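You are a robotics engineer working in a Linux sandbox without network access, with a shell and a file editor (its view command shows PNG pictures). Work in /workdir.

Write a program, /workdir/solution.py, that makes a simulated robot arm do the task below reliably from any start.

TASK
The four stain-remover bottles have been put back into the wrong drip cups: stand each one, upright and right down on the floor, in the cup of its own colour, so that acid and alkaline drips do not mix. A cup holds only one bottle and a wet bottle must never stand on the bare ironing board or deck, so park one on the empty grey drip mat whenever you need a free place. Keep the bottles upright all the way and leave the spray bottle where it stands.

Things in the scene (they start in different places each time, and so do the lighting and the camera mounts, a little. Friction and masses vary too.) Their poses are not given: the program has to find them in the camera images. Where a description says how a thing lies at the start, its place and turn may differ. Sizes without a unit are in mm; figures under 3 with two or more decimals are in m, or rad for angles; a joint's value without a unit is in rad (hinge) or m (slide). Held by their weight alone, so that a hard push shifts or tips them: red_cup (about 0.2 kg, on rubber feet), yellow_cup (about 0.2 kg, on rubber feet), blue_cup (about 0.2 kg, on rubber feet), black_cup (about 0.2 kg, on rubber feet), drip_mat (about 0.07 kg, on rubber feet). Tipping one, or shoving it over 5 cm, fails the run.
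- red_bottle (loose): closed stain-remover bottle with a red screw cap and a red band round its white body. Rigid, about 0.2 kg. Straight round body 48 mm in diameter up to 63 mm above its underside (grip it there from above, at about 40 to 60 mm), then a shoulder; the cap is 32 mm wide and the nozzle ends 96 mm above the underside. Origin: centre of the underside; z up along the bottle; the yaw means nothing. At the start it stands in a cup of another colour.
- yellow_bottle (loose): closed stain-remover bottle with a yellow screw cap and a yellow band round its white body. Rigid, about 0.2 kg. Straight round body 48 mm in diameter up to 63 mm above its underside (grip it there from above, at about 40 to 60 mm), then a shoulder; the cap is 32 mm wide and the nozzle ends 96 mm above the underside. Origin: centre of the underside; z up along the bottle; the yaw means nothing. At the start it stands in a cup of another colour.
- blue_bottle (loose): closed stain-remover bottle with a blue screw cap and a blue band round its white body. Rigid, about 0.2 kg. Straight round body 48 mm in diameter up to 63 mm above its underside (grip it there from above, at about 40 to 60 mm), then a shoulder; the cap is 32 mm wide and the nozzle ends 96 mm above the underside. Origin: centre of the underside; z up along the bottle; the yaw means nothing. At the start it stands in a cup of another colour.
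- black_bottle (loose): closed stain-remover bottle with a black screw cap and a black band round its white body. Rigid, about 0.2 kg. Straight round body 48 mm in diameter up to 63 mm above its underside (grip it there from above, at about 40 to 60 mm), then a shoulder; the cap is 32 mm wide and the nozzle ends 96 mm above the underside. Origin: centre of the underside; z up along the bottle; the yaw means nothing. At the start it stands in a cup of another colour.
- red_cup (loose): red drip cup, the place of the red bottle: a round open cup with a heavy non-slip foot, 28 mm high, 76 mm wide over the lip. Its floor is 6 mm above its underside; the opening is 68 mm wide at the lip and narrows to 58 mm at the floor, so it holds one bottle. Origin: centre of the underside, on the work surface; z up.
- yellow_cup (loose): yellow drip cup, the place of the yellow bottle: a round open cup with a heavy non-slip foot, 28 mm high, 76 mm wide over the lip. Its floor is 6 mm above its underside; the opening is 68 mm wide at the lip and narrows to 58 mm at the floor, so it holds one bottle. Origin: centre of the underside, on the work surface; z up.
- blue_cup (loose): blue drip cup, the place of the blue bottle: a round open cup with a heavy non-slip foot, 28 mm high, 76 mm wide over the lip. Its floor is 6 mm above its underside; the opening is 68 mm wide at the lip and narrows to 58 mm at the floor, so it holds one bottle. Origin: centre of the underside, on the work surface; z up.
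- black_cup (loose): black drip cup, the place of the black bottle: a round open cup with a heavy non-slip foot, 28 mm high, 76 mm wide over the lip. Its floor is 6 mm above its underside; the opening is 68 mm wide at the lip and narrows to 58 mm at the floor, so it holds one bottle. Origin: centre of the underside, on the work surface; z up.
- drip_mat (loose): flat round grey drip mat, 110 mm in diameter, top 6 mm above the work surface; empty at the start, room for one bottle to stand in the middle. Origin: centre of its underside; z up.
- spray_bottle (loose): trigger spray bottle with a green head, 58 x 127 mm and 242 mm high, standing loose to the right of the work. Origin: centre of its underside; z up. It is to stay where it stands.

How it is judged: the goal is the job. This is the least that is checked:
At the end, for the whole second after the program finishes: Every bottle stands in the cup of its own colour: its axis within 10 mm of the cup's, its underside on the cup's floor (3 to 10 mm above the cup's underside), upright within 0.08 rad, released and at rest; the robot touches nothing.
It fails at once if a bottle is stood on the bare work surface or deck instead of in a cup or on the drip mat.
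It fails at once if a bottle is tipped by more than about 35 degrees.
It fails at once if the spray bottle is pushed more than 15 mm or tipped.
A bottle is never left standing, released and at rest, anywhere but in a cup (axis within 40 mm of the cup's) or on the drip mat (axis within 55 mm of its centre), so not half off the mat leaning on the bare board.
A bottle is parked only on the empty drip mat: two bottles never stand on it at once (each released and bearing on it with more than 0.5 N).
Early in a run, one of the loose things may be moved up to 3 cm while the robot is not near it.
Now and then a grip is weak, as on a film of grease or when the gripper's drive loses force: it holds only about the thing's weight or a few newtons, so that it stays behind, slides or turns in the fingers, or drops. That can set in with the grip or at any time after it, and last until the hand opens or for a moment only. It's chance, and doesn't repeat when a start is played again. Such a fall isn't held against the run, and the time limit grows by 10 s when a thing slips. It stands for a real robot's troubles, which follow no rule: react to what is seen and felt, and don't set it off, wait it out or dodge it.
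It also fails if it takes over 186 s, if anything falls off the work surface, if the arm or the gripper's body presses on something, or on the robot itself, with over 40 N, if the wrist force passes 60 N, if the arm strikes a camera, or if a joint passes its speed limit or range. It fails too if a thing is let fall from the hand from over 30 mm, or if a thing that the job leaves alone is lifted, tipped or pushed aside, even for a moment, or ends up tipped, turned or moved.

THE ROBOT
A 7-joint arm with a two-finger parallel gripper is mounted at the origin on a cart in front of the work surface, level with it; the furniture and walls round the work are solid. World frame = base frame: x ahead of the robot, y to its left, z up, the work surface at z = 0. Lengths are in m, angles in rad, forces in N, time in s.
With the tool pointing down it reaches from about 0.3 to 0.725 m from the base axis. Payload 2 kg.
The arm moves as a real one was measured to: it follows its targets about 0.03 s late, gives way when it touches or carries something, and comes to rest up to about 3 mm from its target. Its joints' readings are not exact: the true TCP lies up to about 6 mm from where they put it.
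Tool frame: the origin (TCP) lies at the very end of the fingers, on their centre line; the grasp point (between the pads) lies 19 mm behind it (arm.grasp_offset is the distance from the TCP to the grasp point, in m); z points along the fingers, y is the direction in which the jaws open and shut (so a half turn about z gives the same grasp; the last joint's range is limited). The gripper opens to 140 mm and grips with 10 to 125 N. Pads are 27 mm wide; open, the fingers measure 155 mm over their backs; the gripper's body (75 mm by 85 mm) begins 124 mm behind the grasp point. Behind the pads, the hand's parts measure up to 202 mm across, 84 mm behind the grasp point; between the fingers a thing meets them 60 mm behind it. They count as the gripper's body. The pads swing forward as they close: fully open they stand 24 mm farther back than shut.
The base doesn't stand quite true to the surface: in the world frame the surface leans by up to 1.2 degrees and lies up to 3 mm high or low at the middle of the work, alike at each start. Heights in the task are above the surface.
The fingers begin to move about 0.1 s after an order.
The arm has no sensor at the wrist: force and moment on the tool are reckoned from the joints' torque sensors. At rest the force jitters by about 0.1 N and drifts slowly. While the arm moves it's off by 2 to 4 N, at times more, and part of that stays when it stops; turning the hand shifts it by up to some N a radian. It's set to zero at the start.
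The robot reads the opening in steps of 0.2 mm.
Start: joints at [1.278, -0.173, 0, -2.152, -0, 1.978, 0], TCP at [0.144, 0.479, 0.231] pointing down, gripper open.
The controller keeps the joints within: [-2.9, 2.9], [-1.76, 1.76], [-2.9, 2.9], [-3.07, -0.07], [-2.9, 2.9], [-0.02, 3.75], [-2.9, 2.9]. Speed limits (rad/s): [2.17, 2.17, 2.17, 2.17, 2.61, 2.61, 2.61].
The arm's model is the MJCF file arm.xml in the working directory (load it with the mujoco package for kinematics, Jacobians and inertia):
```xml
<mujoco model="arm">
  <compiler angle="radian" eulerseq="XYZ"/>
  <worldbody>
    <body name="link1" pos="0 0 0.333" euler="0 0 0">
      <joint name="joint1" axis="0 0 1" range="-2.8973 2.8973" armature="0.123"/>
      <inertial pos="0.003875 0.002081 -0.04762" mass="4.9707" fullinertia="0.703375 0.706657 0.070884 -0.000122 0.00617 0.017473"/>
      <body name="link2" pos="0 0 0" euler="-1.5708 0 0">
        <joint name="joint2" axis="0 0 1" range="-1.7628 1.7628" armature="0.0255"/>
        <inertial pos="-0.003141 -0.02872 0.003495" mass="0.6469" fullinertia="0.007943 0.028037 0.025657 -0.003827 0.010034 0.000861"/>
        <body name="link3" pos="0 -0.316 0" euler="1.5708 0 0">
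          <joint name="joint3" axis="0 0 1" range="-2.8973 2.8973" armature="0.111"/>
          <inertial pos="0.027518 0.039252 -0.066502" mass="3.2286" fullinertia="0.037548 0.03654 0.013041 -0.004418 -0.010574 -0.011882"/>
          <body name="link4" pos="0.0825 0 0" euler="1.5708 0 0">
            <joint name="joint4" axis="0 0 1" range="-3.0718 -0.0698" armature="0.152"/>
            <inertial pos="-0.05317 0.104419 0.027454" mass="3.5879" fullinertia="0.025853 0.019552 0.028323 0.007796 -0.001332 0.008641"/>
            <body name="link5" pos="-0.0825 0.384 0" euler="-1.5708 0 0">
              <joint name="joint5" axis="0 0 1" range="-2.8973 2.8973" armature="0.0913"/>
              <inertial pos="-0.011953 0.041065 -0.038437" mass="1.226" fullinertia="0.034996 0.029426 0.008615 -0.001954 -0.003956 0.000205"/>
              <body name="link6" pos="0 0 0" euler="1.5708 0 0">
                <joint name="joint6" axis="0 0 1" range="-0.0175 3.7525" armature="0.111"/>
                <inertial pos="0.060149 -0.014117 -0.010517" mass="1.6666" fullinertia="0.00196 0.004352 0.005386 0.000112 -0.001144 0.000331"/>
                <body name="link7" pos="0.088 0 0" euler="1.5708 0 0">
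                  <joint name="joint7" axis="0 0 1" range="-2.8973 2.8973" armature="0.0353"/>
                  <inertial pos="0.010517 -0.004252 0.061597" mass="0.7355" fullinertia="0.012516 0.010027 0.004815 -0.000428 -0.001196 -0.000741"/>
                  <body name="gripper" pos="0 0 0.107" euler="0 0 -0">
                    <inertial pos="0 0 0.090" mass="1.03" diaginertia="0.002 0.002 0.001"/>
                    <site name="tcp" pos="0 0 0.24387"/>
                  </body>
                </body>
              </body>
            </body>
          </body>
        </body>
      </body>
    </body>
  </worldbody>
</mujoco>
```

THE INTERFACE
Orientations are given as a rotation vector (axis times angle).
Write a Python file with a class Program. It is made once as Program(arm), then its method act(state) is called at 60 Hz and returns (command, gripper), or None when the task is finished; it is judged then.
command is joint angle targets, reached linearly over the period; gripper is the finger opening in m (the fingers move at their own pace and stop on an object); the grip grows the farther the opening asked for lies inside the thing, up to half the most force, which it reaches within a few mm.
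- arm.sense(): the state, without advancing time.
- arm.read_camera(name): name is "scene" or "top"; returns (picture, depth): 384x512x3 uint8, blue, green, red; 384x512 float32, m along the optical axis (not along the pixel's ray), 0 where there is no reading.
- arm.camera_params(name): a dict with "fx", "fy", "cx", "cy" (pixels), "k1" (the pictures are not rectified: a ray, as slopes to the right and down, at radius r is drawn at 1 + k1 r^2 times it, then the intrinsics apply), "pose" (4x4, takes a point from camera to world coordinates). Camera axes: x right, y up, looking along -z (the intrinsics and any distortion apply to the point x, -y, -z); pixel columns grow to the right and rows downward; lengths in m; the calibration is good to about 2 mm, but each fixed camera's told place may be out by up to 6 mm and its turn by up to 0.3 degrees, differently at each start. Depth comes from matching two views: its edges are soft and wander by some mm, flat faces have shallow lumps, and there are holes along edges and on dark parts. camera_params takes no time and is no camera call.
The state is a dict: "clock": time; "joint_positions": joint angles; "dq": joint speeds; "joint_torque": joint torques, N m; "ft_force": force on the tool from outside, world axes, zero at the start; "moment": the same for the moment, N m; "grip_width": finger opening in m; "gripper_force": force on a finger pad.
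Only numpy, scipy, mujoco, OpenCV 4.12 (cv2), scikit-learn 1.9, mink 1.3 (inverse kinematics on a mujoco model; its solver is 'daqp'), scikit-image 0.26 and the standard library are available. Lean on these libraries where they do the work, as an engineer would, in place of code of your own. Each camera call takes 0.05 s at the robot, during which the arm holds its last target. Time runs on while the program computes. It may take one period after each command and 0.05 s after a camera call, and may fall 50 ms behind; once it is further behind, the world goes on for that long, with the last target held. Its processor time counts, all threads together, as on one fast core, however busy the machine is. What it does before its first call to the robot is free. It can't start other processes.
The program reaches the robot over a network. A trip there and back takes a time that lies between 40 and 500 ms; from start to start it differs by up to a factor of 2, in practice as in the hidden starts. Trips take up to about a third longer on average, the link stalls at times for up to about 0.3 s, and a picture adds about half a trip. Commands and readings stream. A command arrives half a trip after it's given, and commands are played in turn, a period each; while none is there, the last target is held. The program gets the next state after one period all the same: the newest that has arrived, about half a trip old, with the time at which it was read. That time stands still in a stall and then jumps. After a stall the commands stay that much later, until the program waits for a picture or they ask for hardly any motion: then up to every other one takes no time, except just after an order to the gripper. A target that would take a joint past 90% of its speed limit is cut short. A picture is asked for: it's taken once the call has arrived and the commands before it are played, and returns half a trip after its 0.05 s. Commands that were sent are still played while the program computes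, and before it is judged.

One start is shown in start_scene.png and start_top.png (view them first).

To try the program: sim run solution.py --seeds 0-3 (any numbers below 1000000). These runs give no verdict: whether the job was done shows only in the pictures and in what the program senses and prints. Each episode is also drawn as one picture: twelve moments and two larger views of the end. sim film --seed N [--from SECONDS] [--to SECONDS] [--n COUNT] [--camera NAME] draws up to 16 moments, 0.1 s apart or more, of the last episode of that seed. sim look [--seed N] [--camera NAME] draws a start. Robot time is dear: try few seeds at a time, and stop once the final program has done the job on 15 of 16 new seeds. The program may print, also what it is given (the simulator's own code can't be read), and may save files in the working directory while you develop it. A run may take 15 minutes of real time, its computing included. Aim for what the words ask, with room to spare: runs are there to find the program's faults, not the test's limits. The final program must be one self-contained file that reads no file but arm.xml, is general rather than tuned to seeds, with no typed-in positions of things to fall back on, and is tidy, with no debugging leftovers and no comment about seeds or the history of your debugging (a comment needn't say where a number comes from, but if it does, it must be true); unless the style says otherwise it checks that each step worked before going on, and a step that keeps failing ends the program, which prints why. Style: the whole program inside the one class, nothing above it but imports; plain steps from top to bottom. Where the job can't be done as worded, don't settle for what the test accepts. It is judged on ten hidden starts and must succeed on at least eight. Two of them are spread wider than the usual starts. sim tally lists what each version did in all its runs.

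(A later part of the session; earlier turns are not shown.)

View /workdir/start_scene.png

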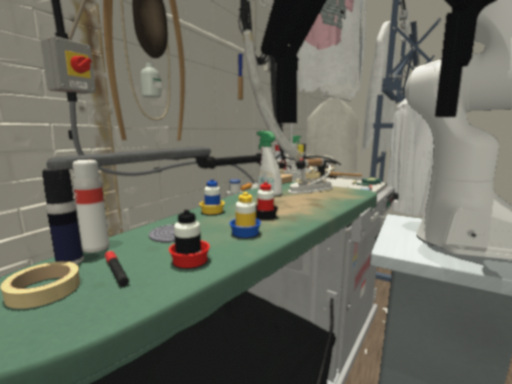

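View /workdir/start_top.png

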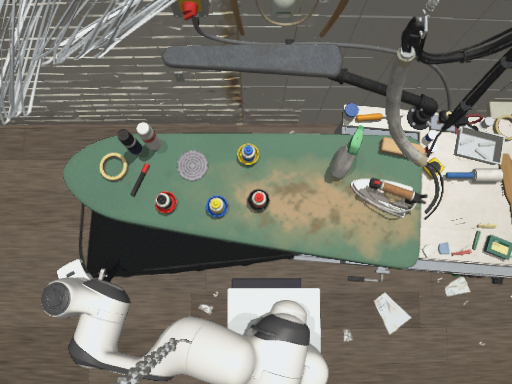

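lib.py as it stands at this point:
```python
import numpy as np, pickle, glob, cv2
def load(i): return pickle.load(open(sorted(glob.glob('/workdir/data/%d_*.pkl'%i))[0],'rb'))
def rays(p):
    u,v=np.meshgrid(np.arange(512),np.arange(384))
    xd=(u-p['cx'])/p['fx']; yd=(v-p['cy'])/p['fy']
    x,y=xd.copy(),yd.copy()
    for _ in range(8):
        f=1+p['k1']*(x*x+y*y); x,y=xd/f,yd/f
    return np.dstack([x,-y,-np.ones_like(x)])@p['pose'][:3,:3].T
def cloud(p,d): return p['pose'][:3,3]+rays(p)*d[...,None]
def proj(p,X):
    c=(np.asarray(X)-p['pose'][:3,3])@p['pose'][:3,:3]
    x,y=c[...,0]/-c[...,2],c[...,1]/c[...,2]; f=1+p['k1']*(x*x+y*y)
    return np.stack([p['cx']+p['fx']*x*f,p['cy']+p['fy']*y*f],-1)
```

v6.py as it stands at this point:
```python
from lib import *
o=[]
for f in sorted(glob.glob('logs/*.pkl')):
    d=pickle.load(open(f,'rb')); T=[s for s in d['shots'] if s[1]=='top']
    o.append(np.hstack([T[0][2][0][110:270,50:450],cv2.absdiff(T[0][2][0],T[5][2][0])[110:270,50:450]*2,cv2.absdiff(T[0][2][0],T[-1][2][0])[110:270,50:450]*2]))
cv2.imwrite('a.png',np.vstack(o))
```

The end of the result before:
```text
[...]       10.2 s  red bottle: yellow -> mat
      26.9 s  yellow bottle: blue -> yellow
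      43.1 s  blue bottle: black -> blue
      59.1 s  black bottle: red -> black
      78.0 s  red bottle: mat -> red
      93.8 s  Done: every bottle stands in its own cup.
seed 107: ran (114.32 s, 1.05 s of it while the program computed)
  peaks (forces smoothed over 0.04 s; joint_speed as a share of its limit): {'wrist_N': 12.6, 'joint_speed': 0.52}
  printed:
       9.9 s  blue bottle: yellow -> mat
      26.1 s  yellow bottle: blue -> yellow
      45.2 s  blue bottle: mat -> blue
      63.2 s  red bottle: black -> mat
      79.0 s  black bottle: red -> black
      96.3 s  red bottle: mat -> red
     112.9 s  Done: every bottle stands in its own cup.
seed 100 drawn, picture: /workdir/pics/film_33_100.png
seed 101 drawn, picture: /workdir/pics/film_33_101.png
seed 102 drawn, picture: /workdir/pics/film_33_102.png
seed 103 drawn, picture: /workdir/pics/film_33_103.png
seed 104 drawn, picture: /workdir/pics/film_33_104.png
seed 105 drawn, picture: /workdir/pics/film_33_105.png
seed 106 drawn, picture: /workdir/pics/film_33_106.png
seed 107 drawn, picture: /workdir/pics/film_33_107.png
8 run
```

```bash
cd /workdir; sim run solution.py --seeds 108-115; cat > m.py <<'E'
import glob,cv2,numpy as np
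for name,seeds in (('a',range(100,108)),('b',range(108,116))):
    o=[]
    for s in seeds:
        im=cv2.imread(sorted(glob.glob(f'pics/film_*_{s}.png'))[-1]); t=np.hstack([im[810:990,130:490],im[820:1000,680:1000]]); t=cv2.resize(t,None,fx=1.35,fy=1.35,interpolation=cv2.INTER_CUBIC); cv2.putText(t,str(s),(5,20),0,.7,(0,255,255),2); o.append(t)
    cv2.imwrite(name+'.png',np.vstack([np.hstack(o[i:i+2]) for i in range(0,8,2)]))
E
python3 m.py; sim tally
```

View /workdir/a.png

View /workdir/b.png

```text
seed 108: ran (102.5 s, 1.14 s of it while the program computed)
  peaks (forces smoothed over 0.04 s; joint_speed as a share of its limit): {'wrist_N': 9.22, 'joint_speed': 0.49}
  printed:
       9.4 s  blue bottle: black -> mat
      18.7 s  blue bottle: it slipped out of the fingers
      18.7 s  blue bottle: black -> mat
      33.0 s  black bottle: red -> black
      49.0 s  red bottle: yellow -> red
      66.3 s  yellow bottle: blue -> yellow
      82.5 s  blue bottle: mat -> blue
     101.1 s  Done: every bottle stands in its own cup.
seed 109: ran (117.85 s, 1.11 s of it while the program computed)
  peaks (forces smoothed over 0.04 s; joint_speed as a share of its limit): {'wrist_N': 10.05, 'joint_speed': 0.59}
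  printed:
       9.9 s  yellow bottle: blue -> mat
      24.6 s  blue bottle: yellow -> blue
      45.8 s  yellow bottle: mat -> yellow
      64.8 s  black bottle: red -> mat
      79.7 s  red bottle: black -> red
      97.7 s  black bottle: mat -> black
     116.4 s  Done: every bottle stands in its own cup.
seed 110: ran (88.77 s, 1.03 s of it while the program computed)
  peaks (forces smoothed over 0.04 s; joint_speed as a share of its limit): {'wrist_N': 10.29, 'joint_speed': 0.45}
  printed:
       8.6 s  blue bottle: black -> mat
      25.0 s  black bottle: red -> black
      41.0 s  red bottle: yellow -> red
      56.6 s  yellow bottle: blue -> yellow
      71.0 s  blue bottle: mat -> blue
      87.4 s  Done: every bottle stands in its own cup.
seed 111: ran (89.14 s, 0.96 s of it while the program computed)
  peaks (forces smoothed over 0.04 s; joint_speed as a share of its limit): {'wrist_N': 9.28, 'joint_speed': 0.5}
  printed:
       9.4 s  black bottle: red -> mat
      23.9 s  red bottle: yellow -> red
      40.1 s  yellow bottle: blue -> yellow
      56.2 s  blue bottle: black -> blue
      72.0 s  black bottle: mat -> black
      87.8 s  Done: every bottle stands in its own cup.
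seed 112: ran (123.02 s, 1.39 s of it while the program computed)
  peaks (forces smoothed over 0.04 s; joint_speed as a share of its limit): {'wrist_N': 10.25, 'joint_speed': 0.56}
  printed:
       8.9 s  red bottle: black -> mat
      24.5 s  black bottle: red -> black
      39.5 s  red bottle: mat -> red
      55.9 s  yellow bottle: blue -> mat
      64.4 s  yellow bottle: it slipped out of the fingers
      64.4 s  yellow bottle: blue -> mat
      80.2 s  blue bottle: yellow -> blue
      88.9 s  blue bottle: it slipped out of the fingers
      88.9 s  blue bottle: yellow -> blue
     103.7 s  yellow bottle: mat -> yellow
     121.6 s  Done: every bottle stands in its own cup.
seed 113: ran (98.22 s, 1.1 s of it while the program computed)
  peaks (forces smoothed over 0.04 s; joint_speed as a share of its limit): {'wrist_N': 11.08, 'joint_speed': 0.56}
  printed:
       9.2 s  blue bottle: black -> mat
      18.9 s  blue bottle: it slipped out of the fingers
      18.9 s  blue bottle: black -> mat
      34.6 s  black bottle: red -> black
      50.8 s  red bottle: yellow -> red
      64.9 s  yellow bottle: blue -> yellow
      79.7 s  blue bottle: mat -> blue
      96.8 s  Done: every bottle stands in its own cup.
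seed 114: ran (131.44 s, 1.4 s of it while the program computed)
  peaks (forces smoothed over 0.04 s; joint_speed as a share of its limit): {'wrist_N': 12.38, 'joint_speed': 0.48}
  printed:
       9.2 s  yellow bottle: blue -> mat
      19.4 s  yellow bottle: it slipped out of the fingers
      19.4 s  yellow bottle: blue -> mat
      34.8 s  blue bottle: yellow -> blue
      53.2 s  yellow bottle: mat -> yellow
      66.3 s  yellow bottle: the grip was too weak to carry it
      66.3 s  yellow bottle: mat -> yellow
      80.5 s  red bottle: black -> mat
      95.7 s  black bottle: red -> black
     112.6 s  red bottle: mat -> red
     130.1 s  Done: every bottle stands in its own cup.
seed 115: ran (96.57 s, 0.97 s of it while the program computed)
  peaks (forces smoothed over 0.04 s; joint_speed as a share of its limit): {'wrist_N': 9.92, 'joint_speed': 0.46}
  printed:
       9.9 s  black bottle: red -> mat
      26.0 s  red bottle: yellow -> red
      43.9 s  yellow bottle: blue -> yellow
      60.8 s  blue bottle: black -> blue
      75.7 s  black bottle: mat -> black
      95.1 s  Done: every bottle stands in its own cup.
seed 108 drawn, picture: /workdir/pics/film_41_108.png
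seed 109 drawn, picture: /workdir/pics/film_41_109.png
seed 110 drawn, picture: /workdir/pics/film_41_110.png
seed 111 drawn, picture: /workdir/pics/film_41_111.png
seed 112 drawn, picture: /workdir/pics/film_41_112.png
seed 113 drawn, picture: /workdir/pics/film_41_113.png
seed 114 drawn, picture: /workdir/pics/film_41_114.png
seed 115 drawn, picture: /workdir/pics/film_41_115.png
8 run
version 1, cap.py: 8 runs, on seeds 0-7; peak wrist force 0 N, highest fall 0 mm, largest shift of a thing to be left alone 0 mm
version 2, probe.py: 2 runs, on seeds 0,2; peak wrist force 1 N, highest fall 0 mm, largest shift of a thing to be left alone 0 mm
version 3, dev.py: 2 runs, on seeds 0,4; peak wrist force 10 N, highest fall 0 mm, largest shift of a thing to be left alone 0 mm
version 4, dev.py: 8 runs, on seeds 10-17; peak wrist force 12 N, highest fall 0 mm, largest shift of a thing to be left alone 3 mm
version 5, inj.py: 3 runs, on seeds 20-22; peak wrist force 11 N, highest fall 49 mm, largest shift of a thing to be left alone 3 mm
version 6, inj.py: 2 runs, on seeds 22-23; peak wrist force 11 N, highest fall 45 mm, largest shift of a thing to be left alone 0 mm
version 7, solution.py as it stands: 16 runs, on seeds 100-115; peak wrist force 13 N, highest fall 21 mm, largest shift of a thing to be left alone 3 mm
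```

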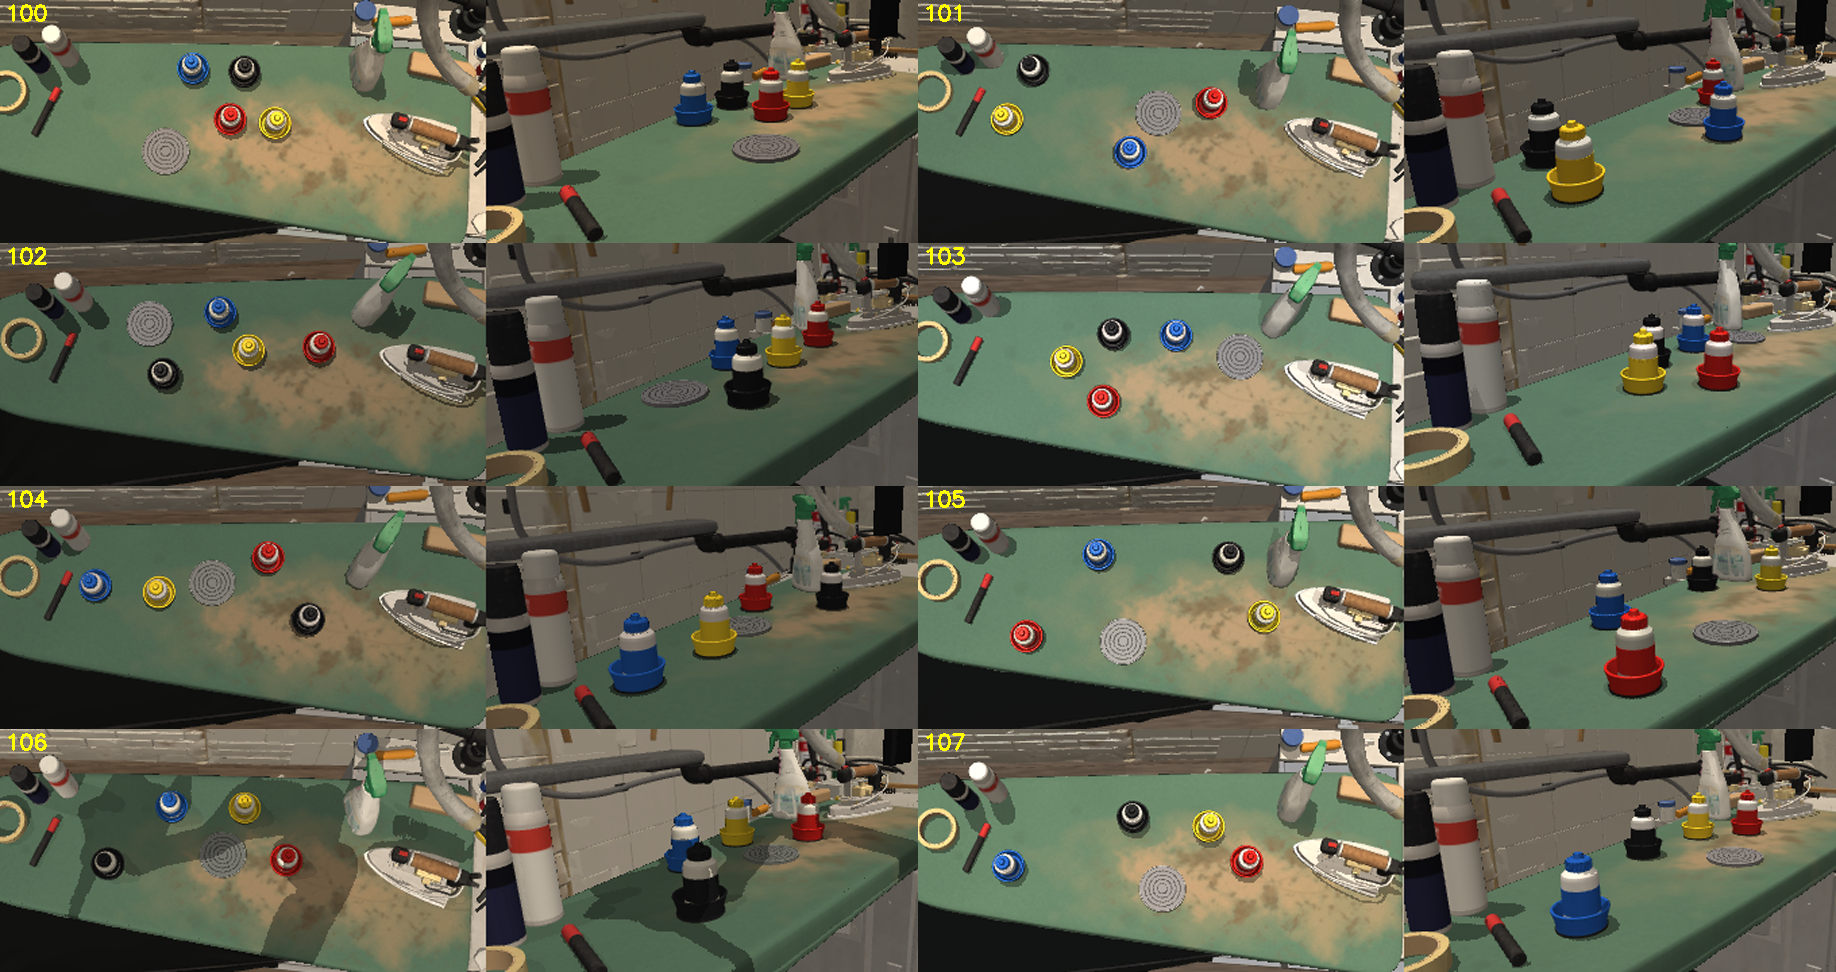

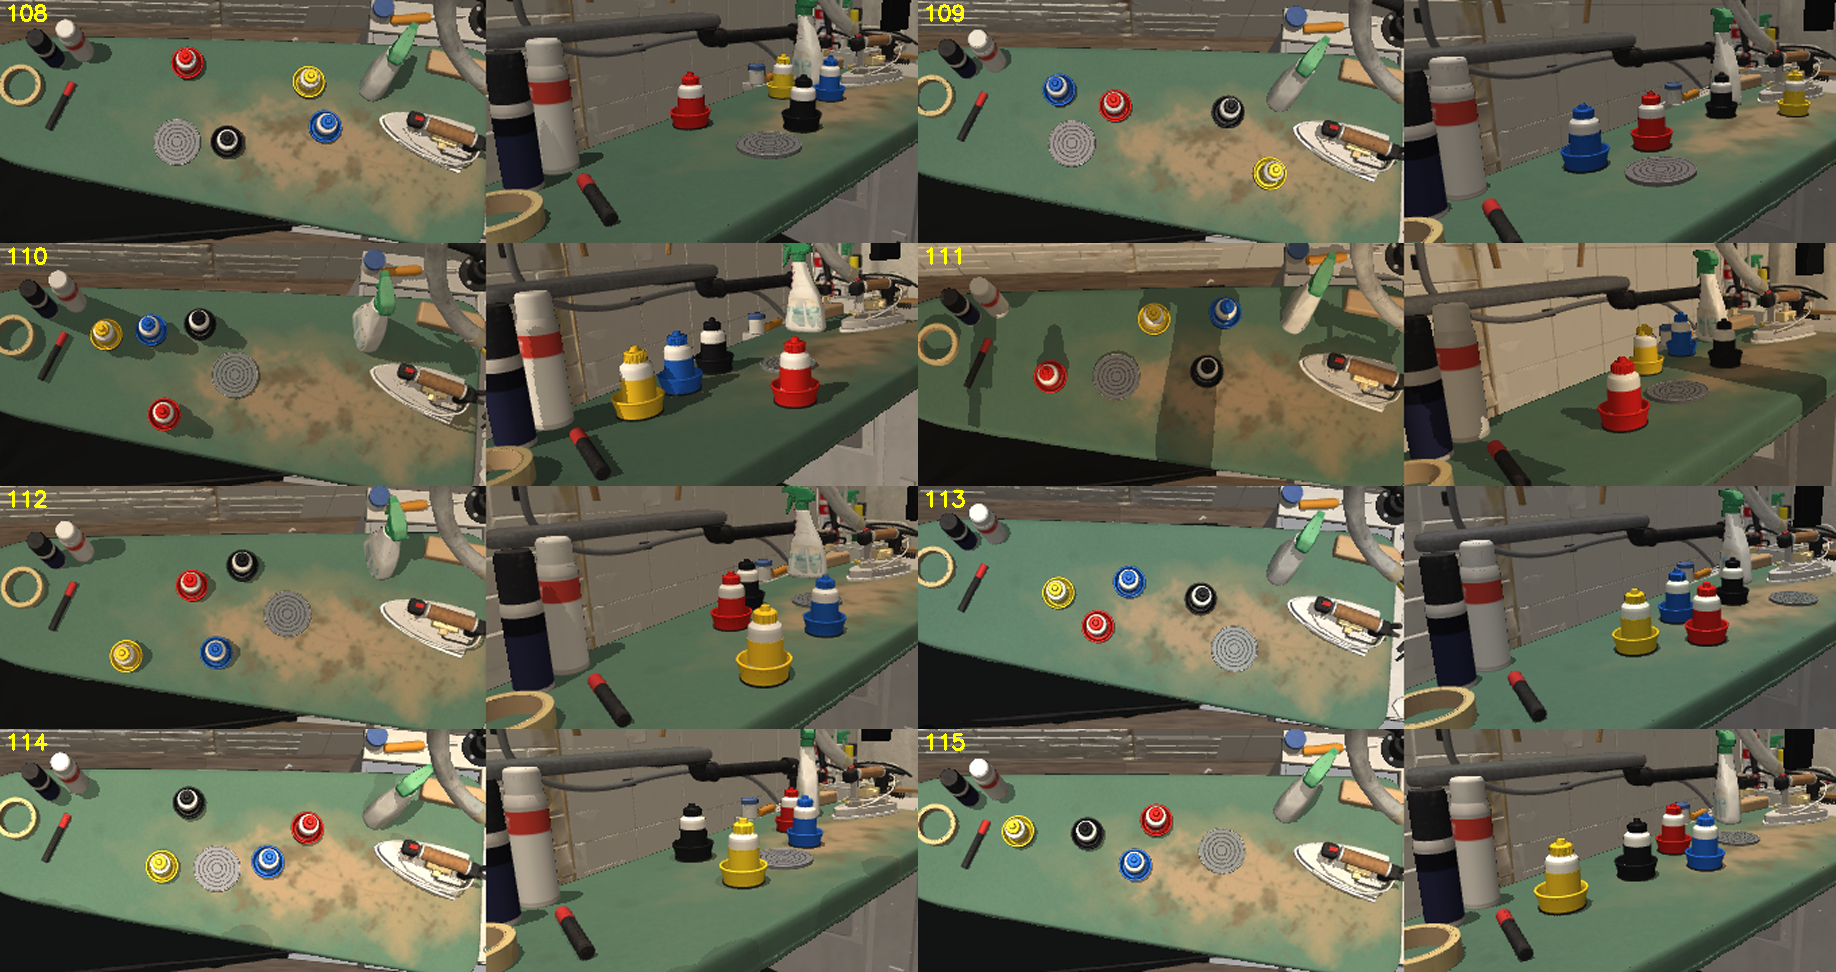

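```bash
cd /workdir; cat > v8.py <<'E'
from lib import *
for f in sorted(glob.glob('logs/*.pkl')):
    d=pickle.load(open(f,'rb')); T=[s for s in d['shots'] if s[1]=='top']; T=[T[0]]+T[5:]
    P=cloud(d['top_p'],T[0][2][1]); m=(P[...,2]>.03)&(P[...,2]<.26)&(abs(P[...,1]+.28)<.09)&(P[...,0]>.54)&(P[...,0]<.72); m=cv2.dilate(m.astype(np.uint8),np.ones((5,5)))>0
    print(f,[(round(s[0]),int((cv2.absdiff(s[2][0],T[0][2][0]).max(-1)[m]>15).sum())) for s in T[1:]])
o=[]
for s in range(100,116):
    im=cv2.imread(sorted(glob.glob(f'pics/film_*_{s}.png'))[-1]); a=im[0:225,0:300]; b=im[450:675,900:1200]
    t=cv2.resize(np.hstack([b[55:135,120:200],np.clip(cv2.absdiff(a,b)[55:135,120:200].astype(int)*4,0,255).astype(np.uint8)]),None,fx=3,fy=3,interpolation=cv2.INTER_NEAREST); cv2.putText(t,str(s),(5,20),0,.7,(0,255,255),2); o.append(t)
cv2.imwrite('a.png',np.vstack([np.hstack(o[i:i+4]) for i in range(0,16,4)]))
E
python3 v8.py
```

View /workdir/a.png

```text
logs/228148.pkl [(9, 0), (23, 0), (39, 0), (54, 2), (68, 2), (83, 2), (98, 2)]
logs/230170.pkl [(9, 1), (23, 1), (40, 1), (58, 1), (75, 1), (91, 1), (108, 1)]
logs/231341.pkl [(9, 0), (24, 0), (39, 0), (55, 0), (71, 0), (88, 0)]
logs/233925.pkl [(9, 0), (24, 0), (41, 0), (56, 0), (65, 0), (80, 0), (95, 1), (112, 1)]
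logs/235289.pkl [(8, 0), (23, 0), (38, 0), (52, 0), (66, 0), (84, 0)]
logs/237571.pkl [(9, 0), (23, 0), (42, 0), (64, 0), (79, 0), (96, 0), (112, 0), (121, 0), (129, 0), (138, 0)]
logs/243318.pkl [(9, 0), (24, 0), (40, 0), (58, 0), (73, 2), (88, 1)]
logs/251069.pkl [(9, 2), (25, 2), (40, 2), (56, 2), (71, 3), (86, 2)]
logs/253322.pkl [(9, 0), (24, 0), (43, 0), (55, 0), (69, 0), (81, 2), (95, 0), (111, 0)]
logs/254094.pkl [(9, 0), (24, 0), (41, 0), (58, 0), (74, 0), (89, 2), (107, 0)]
logs/254256.pkl [(10, 3), (24, 3), (40, 3), (58, 2), (74, 3), (91, 3), (109, 3)]
logs/255991.pkl [(9, 0), (24, 0), (40, 1), (55, 1), (70, 1), (84, 1)]
logs/256709.pkl [(9, 2), (24, 3), (44, 12), (67, 14), (82, 25), (98, 19), (115, 24), (124, 26), (134, 26), (143, 25)]
logs/260678.pkl [(9, 0), (24, 0), (40, 0), (52, 0), (66, 0), (79, 0), (93, 0), (111, 0)]
```

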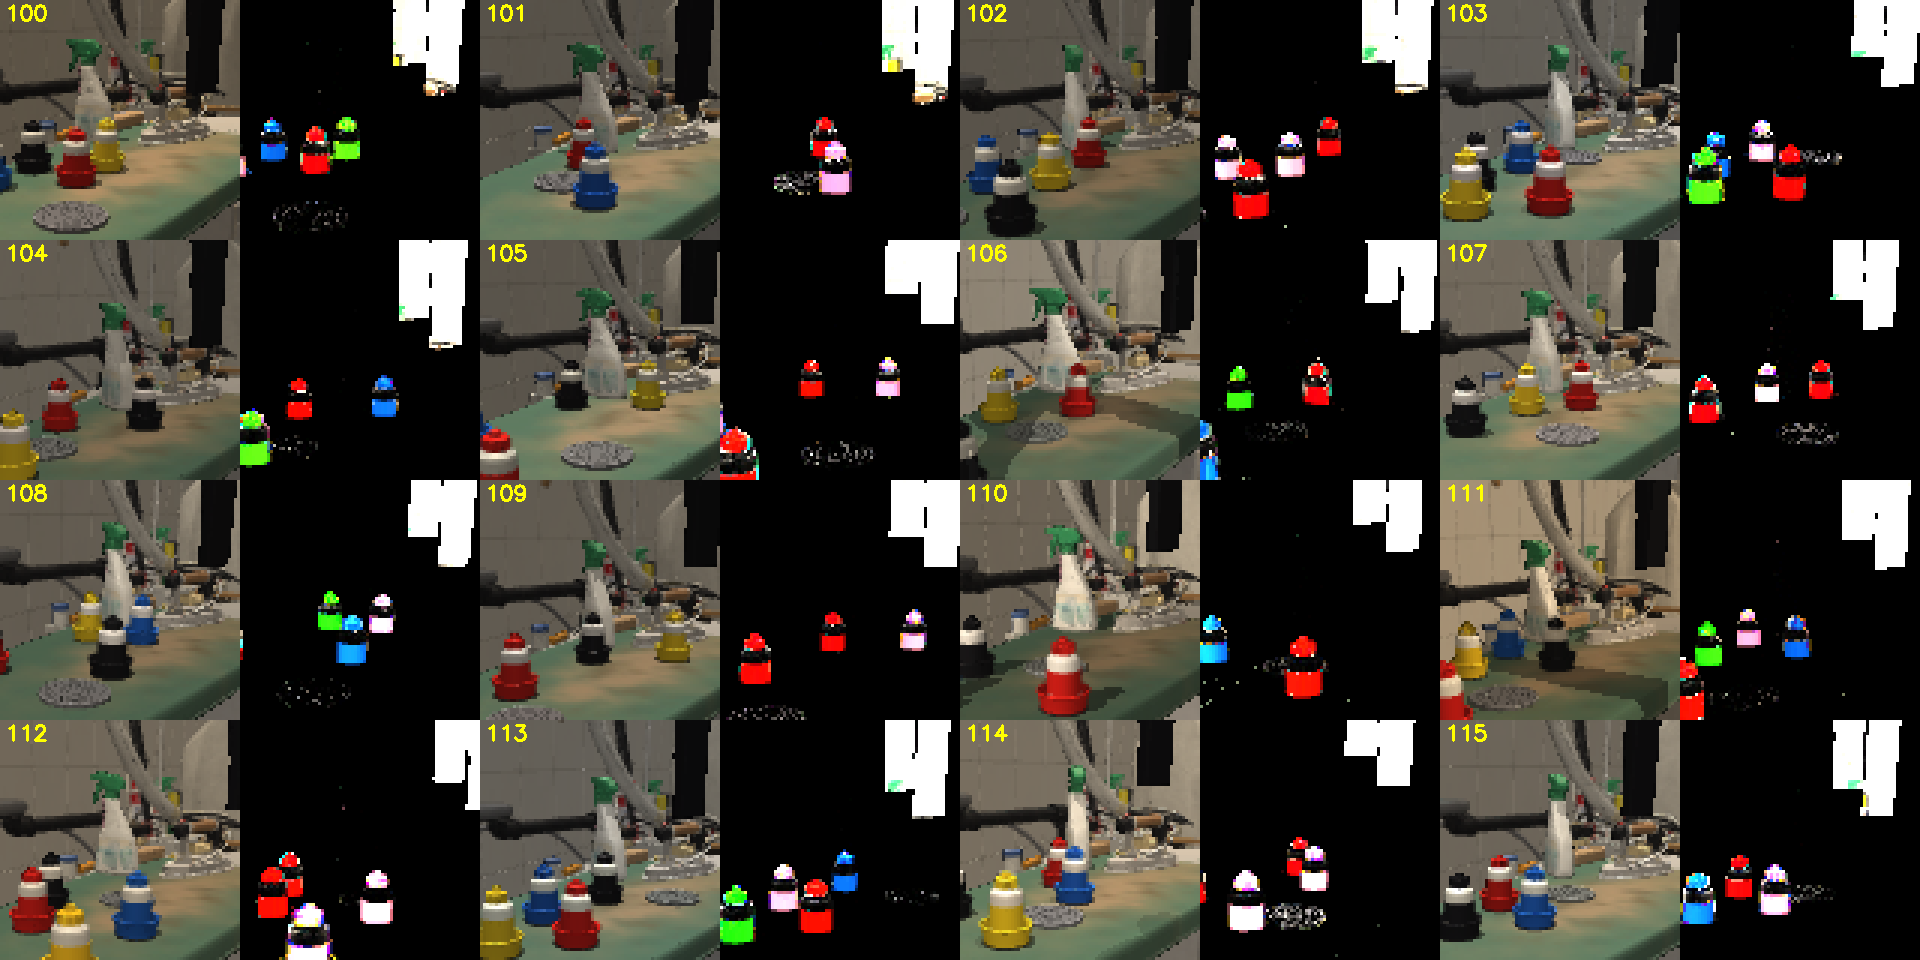

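```bash
cd /workdir; cat > tv4.py <<'E'
exec(open('tv2.py').read().split('H=[]')[0])
V={254094:3,255991:3,260678:5,253322:5,256709:6,237571:6}
for f in sorted(glob.glob('logs/*.pkl')):
    d=pickle.load(open(f,'rb')); T=[s for s in d['shots'] if s[1]=='top']
    d['top']=[T[0][2]]; d['scene']=[d['shots'][0][2]]; p=Program(A(d)); p.survey(); p.find_things(*T[0][2]); r=dict(p.places); M=[];C=[]
    for s in T[5:]:
        p.find_things(*s[2]); M.append(np.linalg.norm(p.places['mat']-r['mat'])*1000); C.append(max(np.linalg.norm(p.places[c]-r[c]) for c in p.COLOURS)*1000)
    L=d['log']; sp=p.clutter[(p.clutter[:,2]>.1)&(p.clutter[:,1]<-.15)&(p.clutter[:,1]>-.36)&(p.clutter[:,0]>.54)&(p.clutter[:,2]<.26)]
    dist=np.linalg.norm(L[::5,None,4:6]-sp[None,:,:2],axis=-1).min(1)
    print(f,'v',V.get(int(f[5:11]),4),'mat',np.round(M,1),'cups %.1f'%max(C),'spray dist %.3f at %.1f'%(dist.min(),L[::5][dist.argmin(),0]))
E
python3 tv4.py
```

```text
logs/228148.pkl v 4 mat [0.  0.2 0.2 1.1 1.2 1.2 1.8] cups 1.1 spray dist 0.182 at 6.0
logs/230170.pkl v 4 mat [0.1 0.  0.  1.5 1.5 1.5 2.5] cups 0.9 spray dist 0.133 at 6.1
logs/231341.pkl v 4 mat [0.  0.3 0.3 0.3 0.3 0.1] cups 1.2 spray dist 0.137 at 6.2
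logs/233925.pkl v 4 mat [0.  0.  0.  0.1 0.1 0.1 0.  0.1] cups 1.1 spray dist 0.129 at 5.8
logs/235289.pkl v 4 mat [0.1 0.1 0.  0.  0.  1.6] cups 1.1 spray dist 0.171 at 16.7
logs/237571.pkl v 6 mat [0.  0.1 0.1 0.2 0.1 0.1 0.1 0.1 0.1 0.1] cups 7.3 spray dist 0.127 at 45.6
logs/243318.pkl v 4 mat [0.  0.1 0.1 0.1 0.1 0.6] cups 0.9 spray dist 0.232 at 6.4
logs/251069.pkl v 4 mat [0.1 0.3 0.3 0.2 0.2 0.4] cups 1.1 spray dist 0.123 at 17.0
logs/253322.pkl v 5 mat [0.  0.2 0.2 0.2 0.2 2.7 2.7 3.1] cups 7.9 spray dist 0.139 at 6.3
logs/254094.pkl v 3 mat [0.  0.  0.  0.3 0.3 0.3 0.3] cups 0.9 spray dist 0.141 at 6.0
logs/254256.pkl v 4 mat [0.  0.1 0.1 0.1 0.1 0.  0.1] cups 0.8 spray dist 0.147 at 6.5
logs/255991.pkl v 3 mat [0.  0.1 0.1 0.1 0.1 0.1] cups 1.1 spray dist 0.211 at 6.5
logs/256709.pkl v 6 mat [0.  0.1 0.1 0.1 0.1 0.1 0.5 0.5 0.5 0.5] cups 6.2 spray dist 0.078 at 136.9
logs/260678.pkl v 5 mat [0.  0.2 0.1 0.8 0.7 2.7 2.6 3. ] cups 4.6 spray dist 0.129 at 5.8
```

```bash
cd /workdir; mkdir -p dev && mv cap.py probe.py dev.py inj.py ik.py lib.py m.py pl.py tv*.py v*.py probe_*.pkl a.png b.png c.png data logs dev/; rm -rf __pycache__; ls; sim tally | tail -1
```

```text
arm.xml
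dev
pics
solution.py
start_scene.png
start_top.png
version 7, solution.py as it stands: 16 runs, on seeds 100-115; peak wrist force 13 N, highest fall 21 mm, largest shift of a thing to be left alone 3 mm
```

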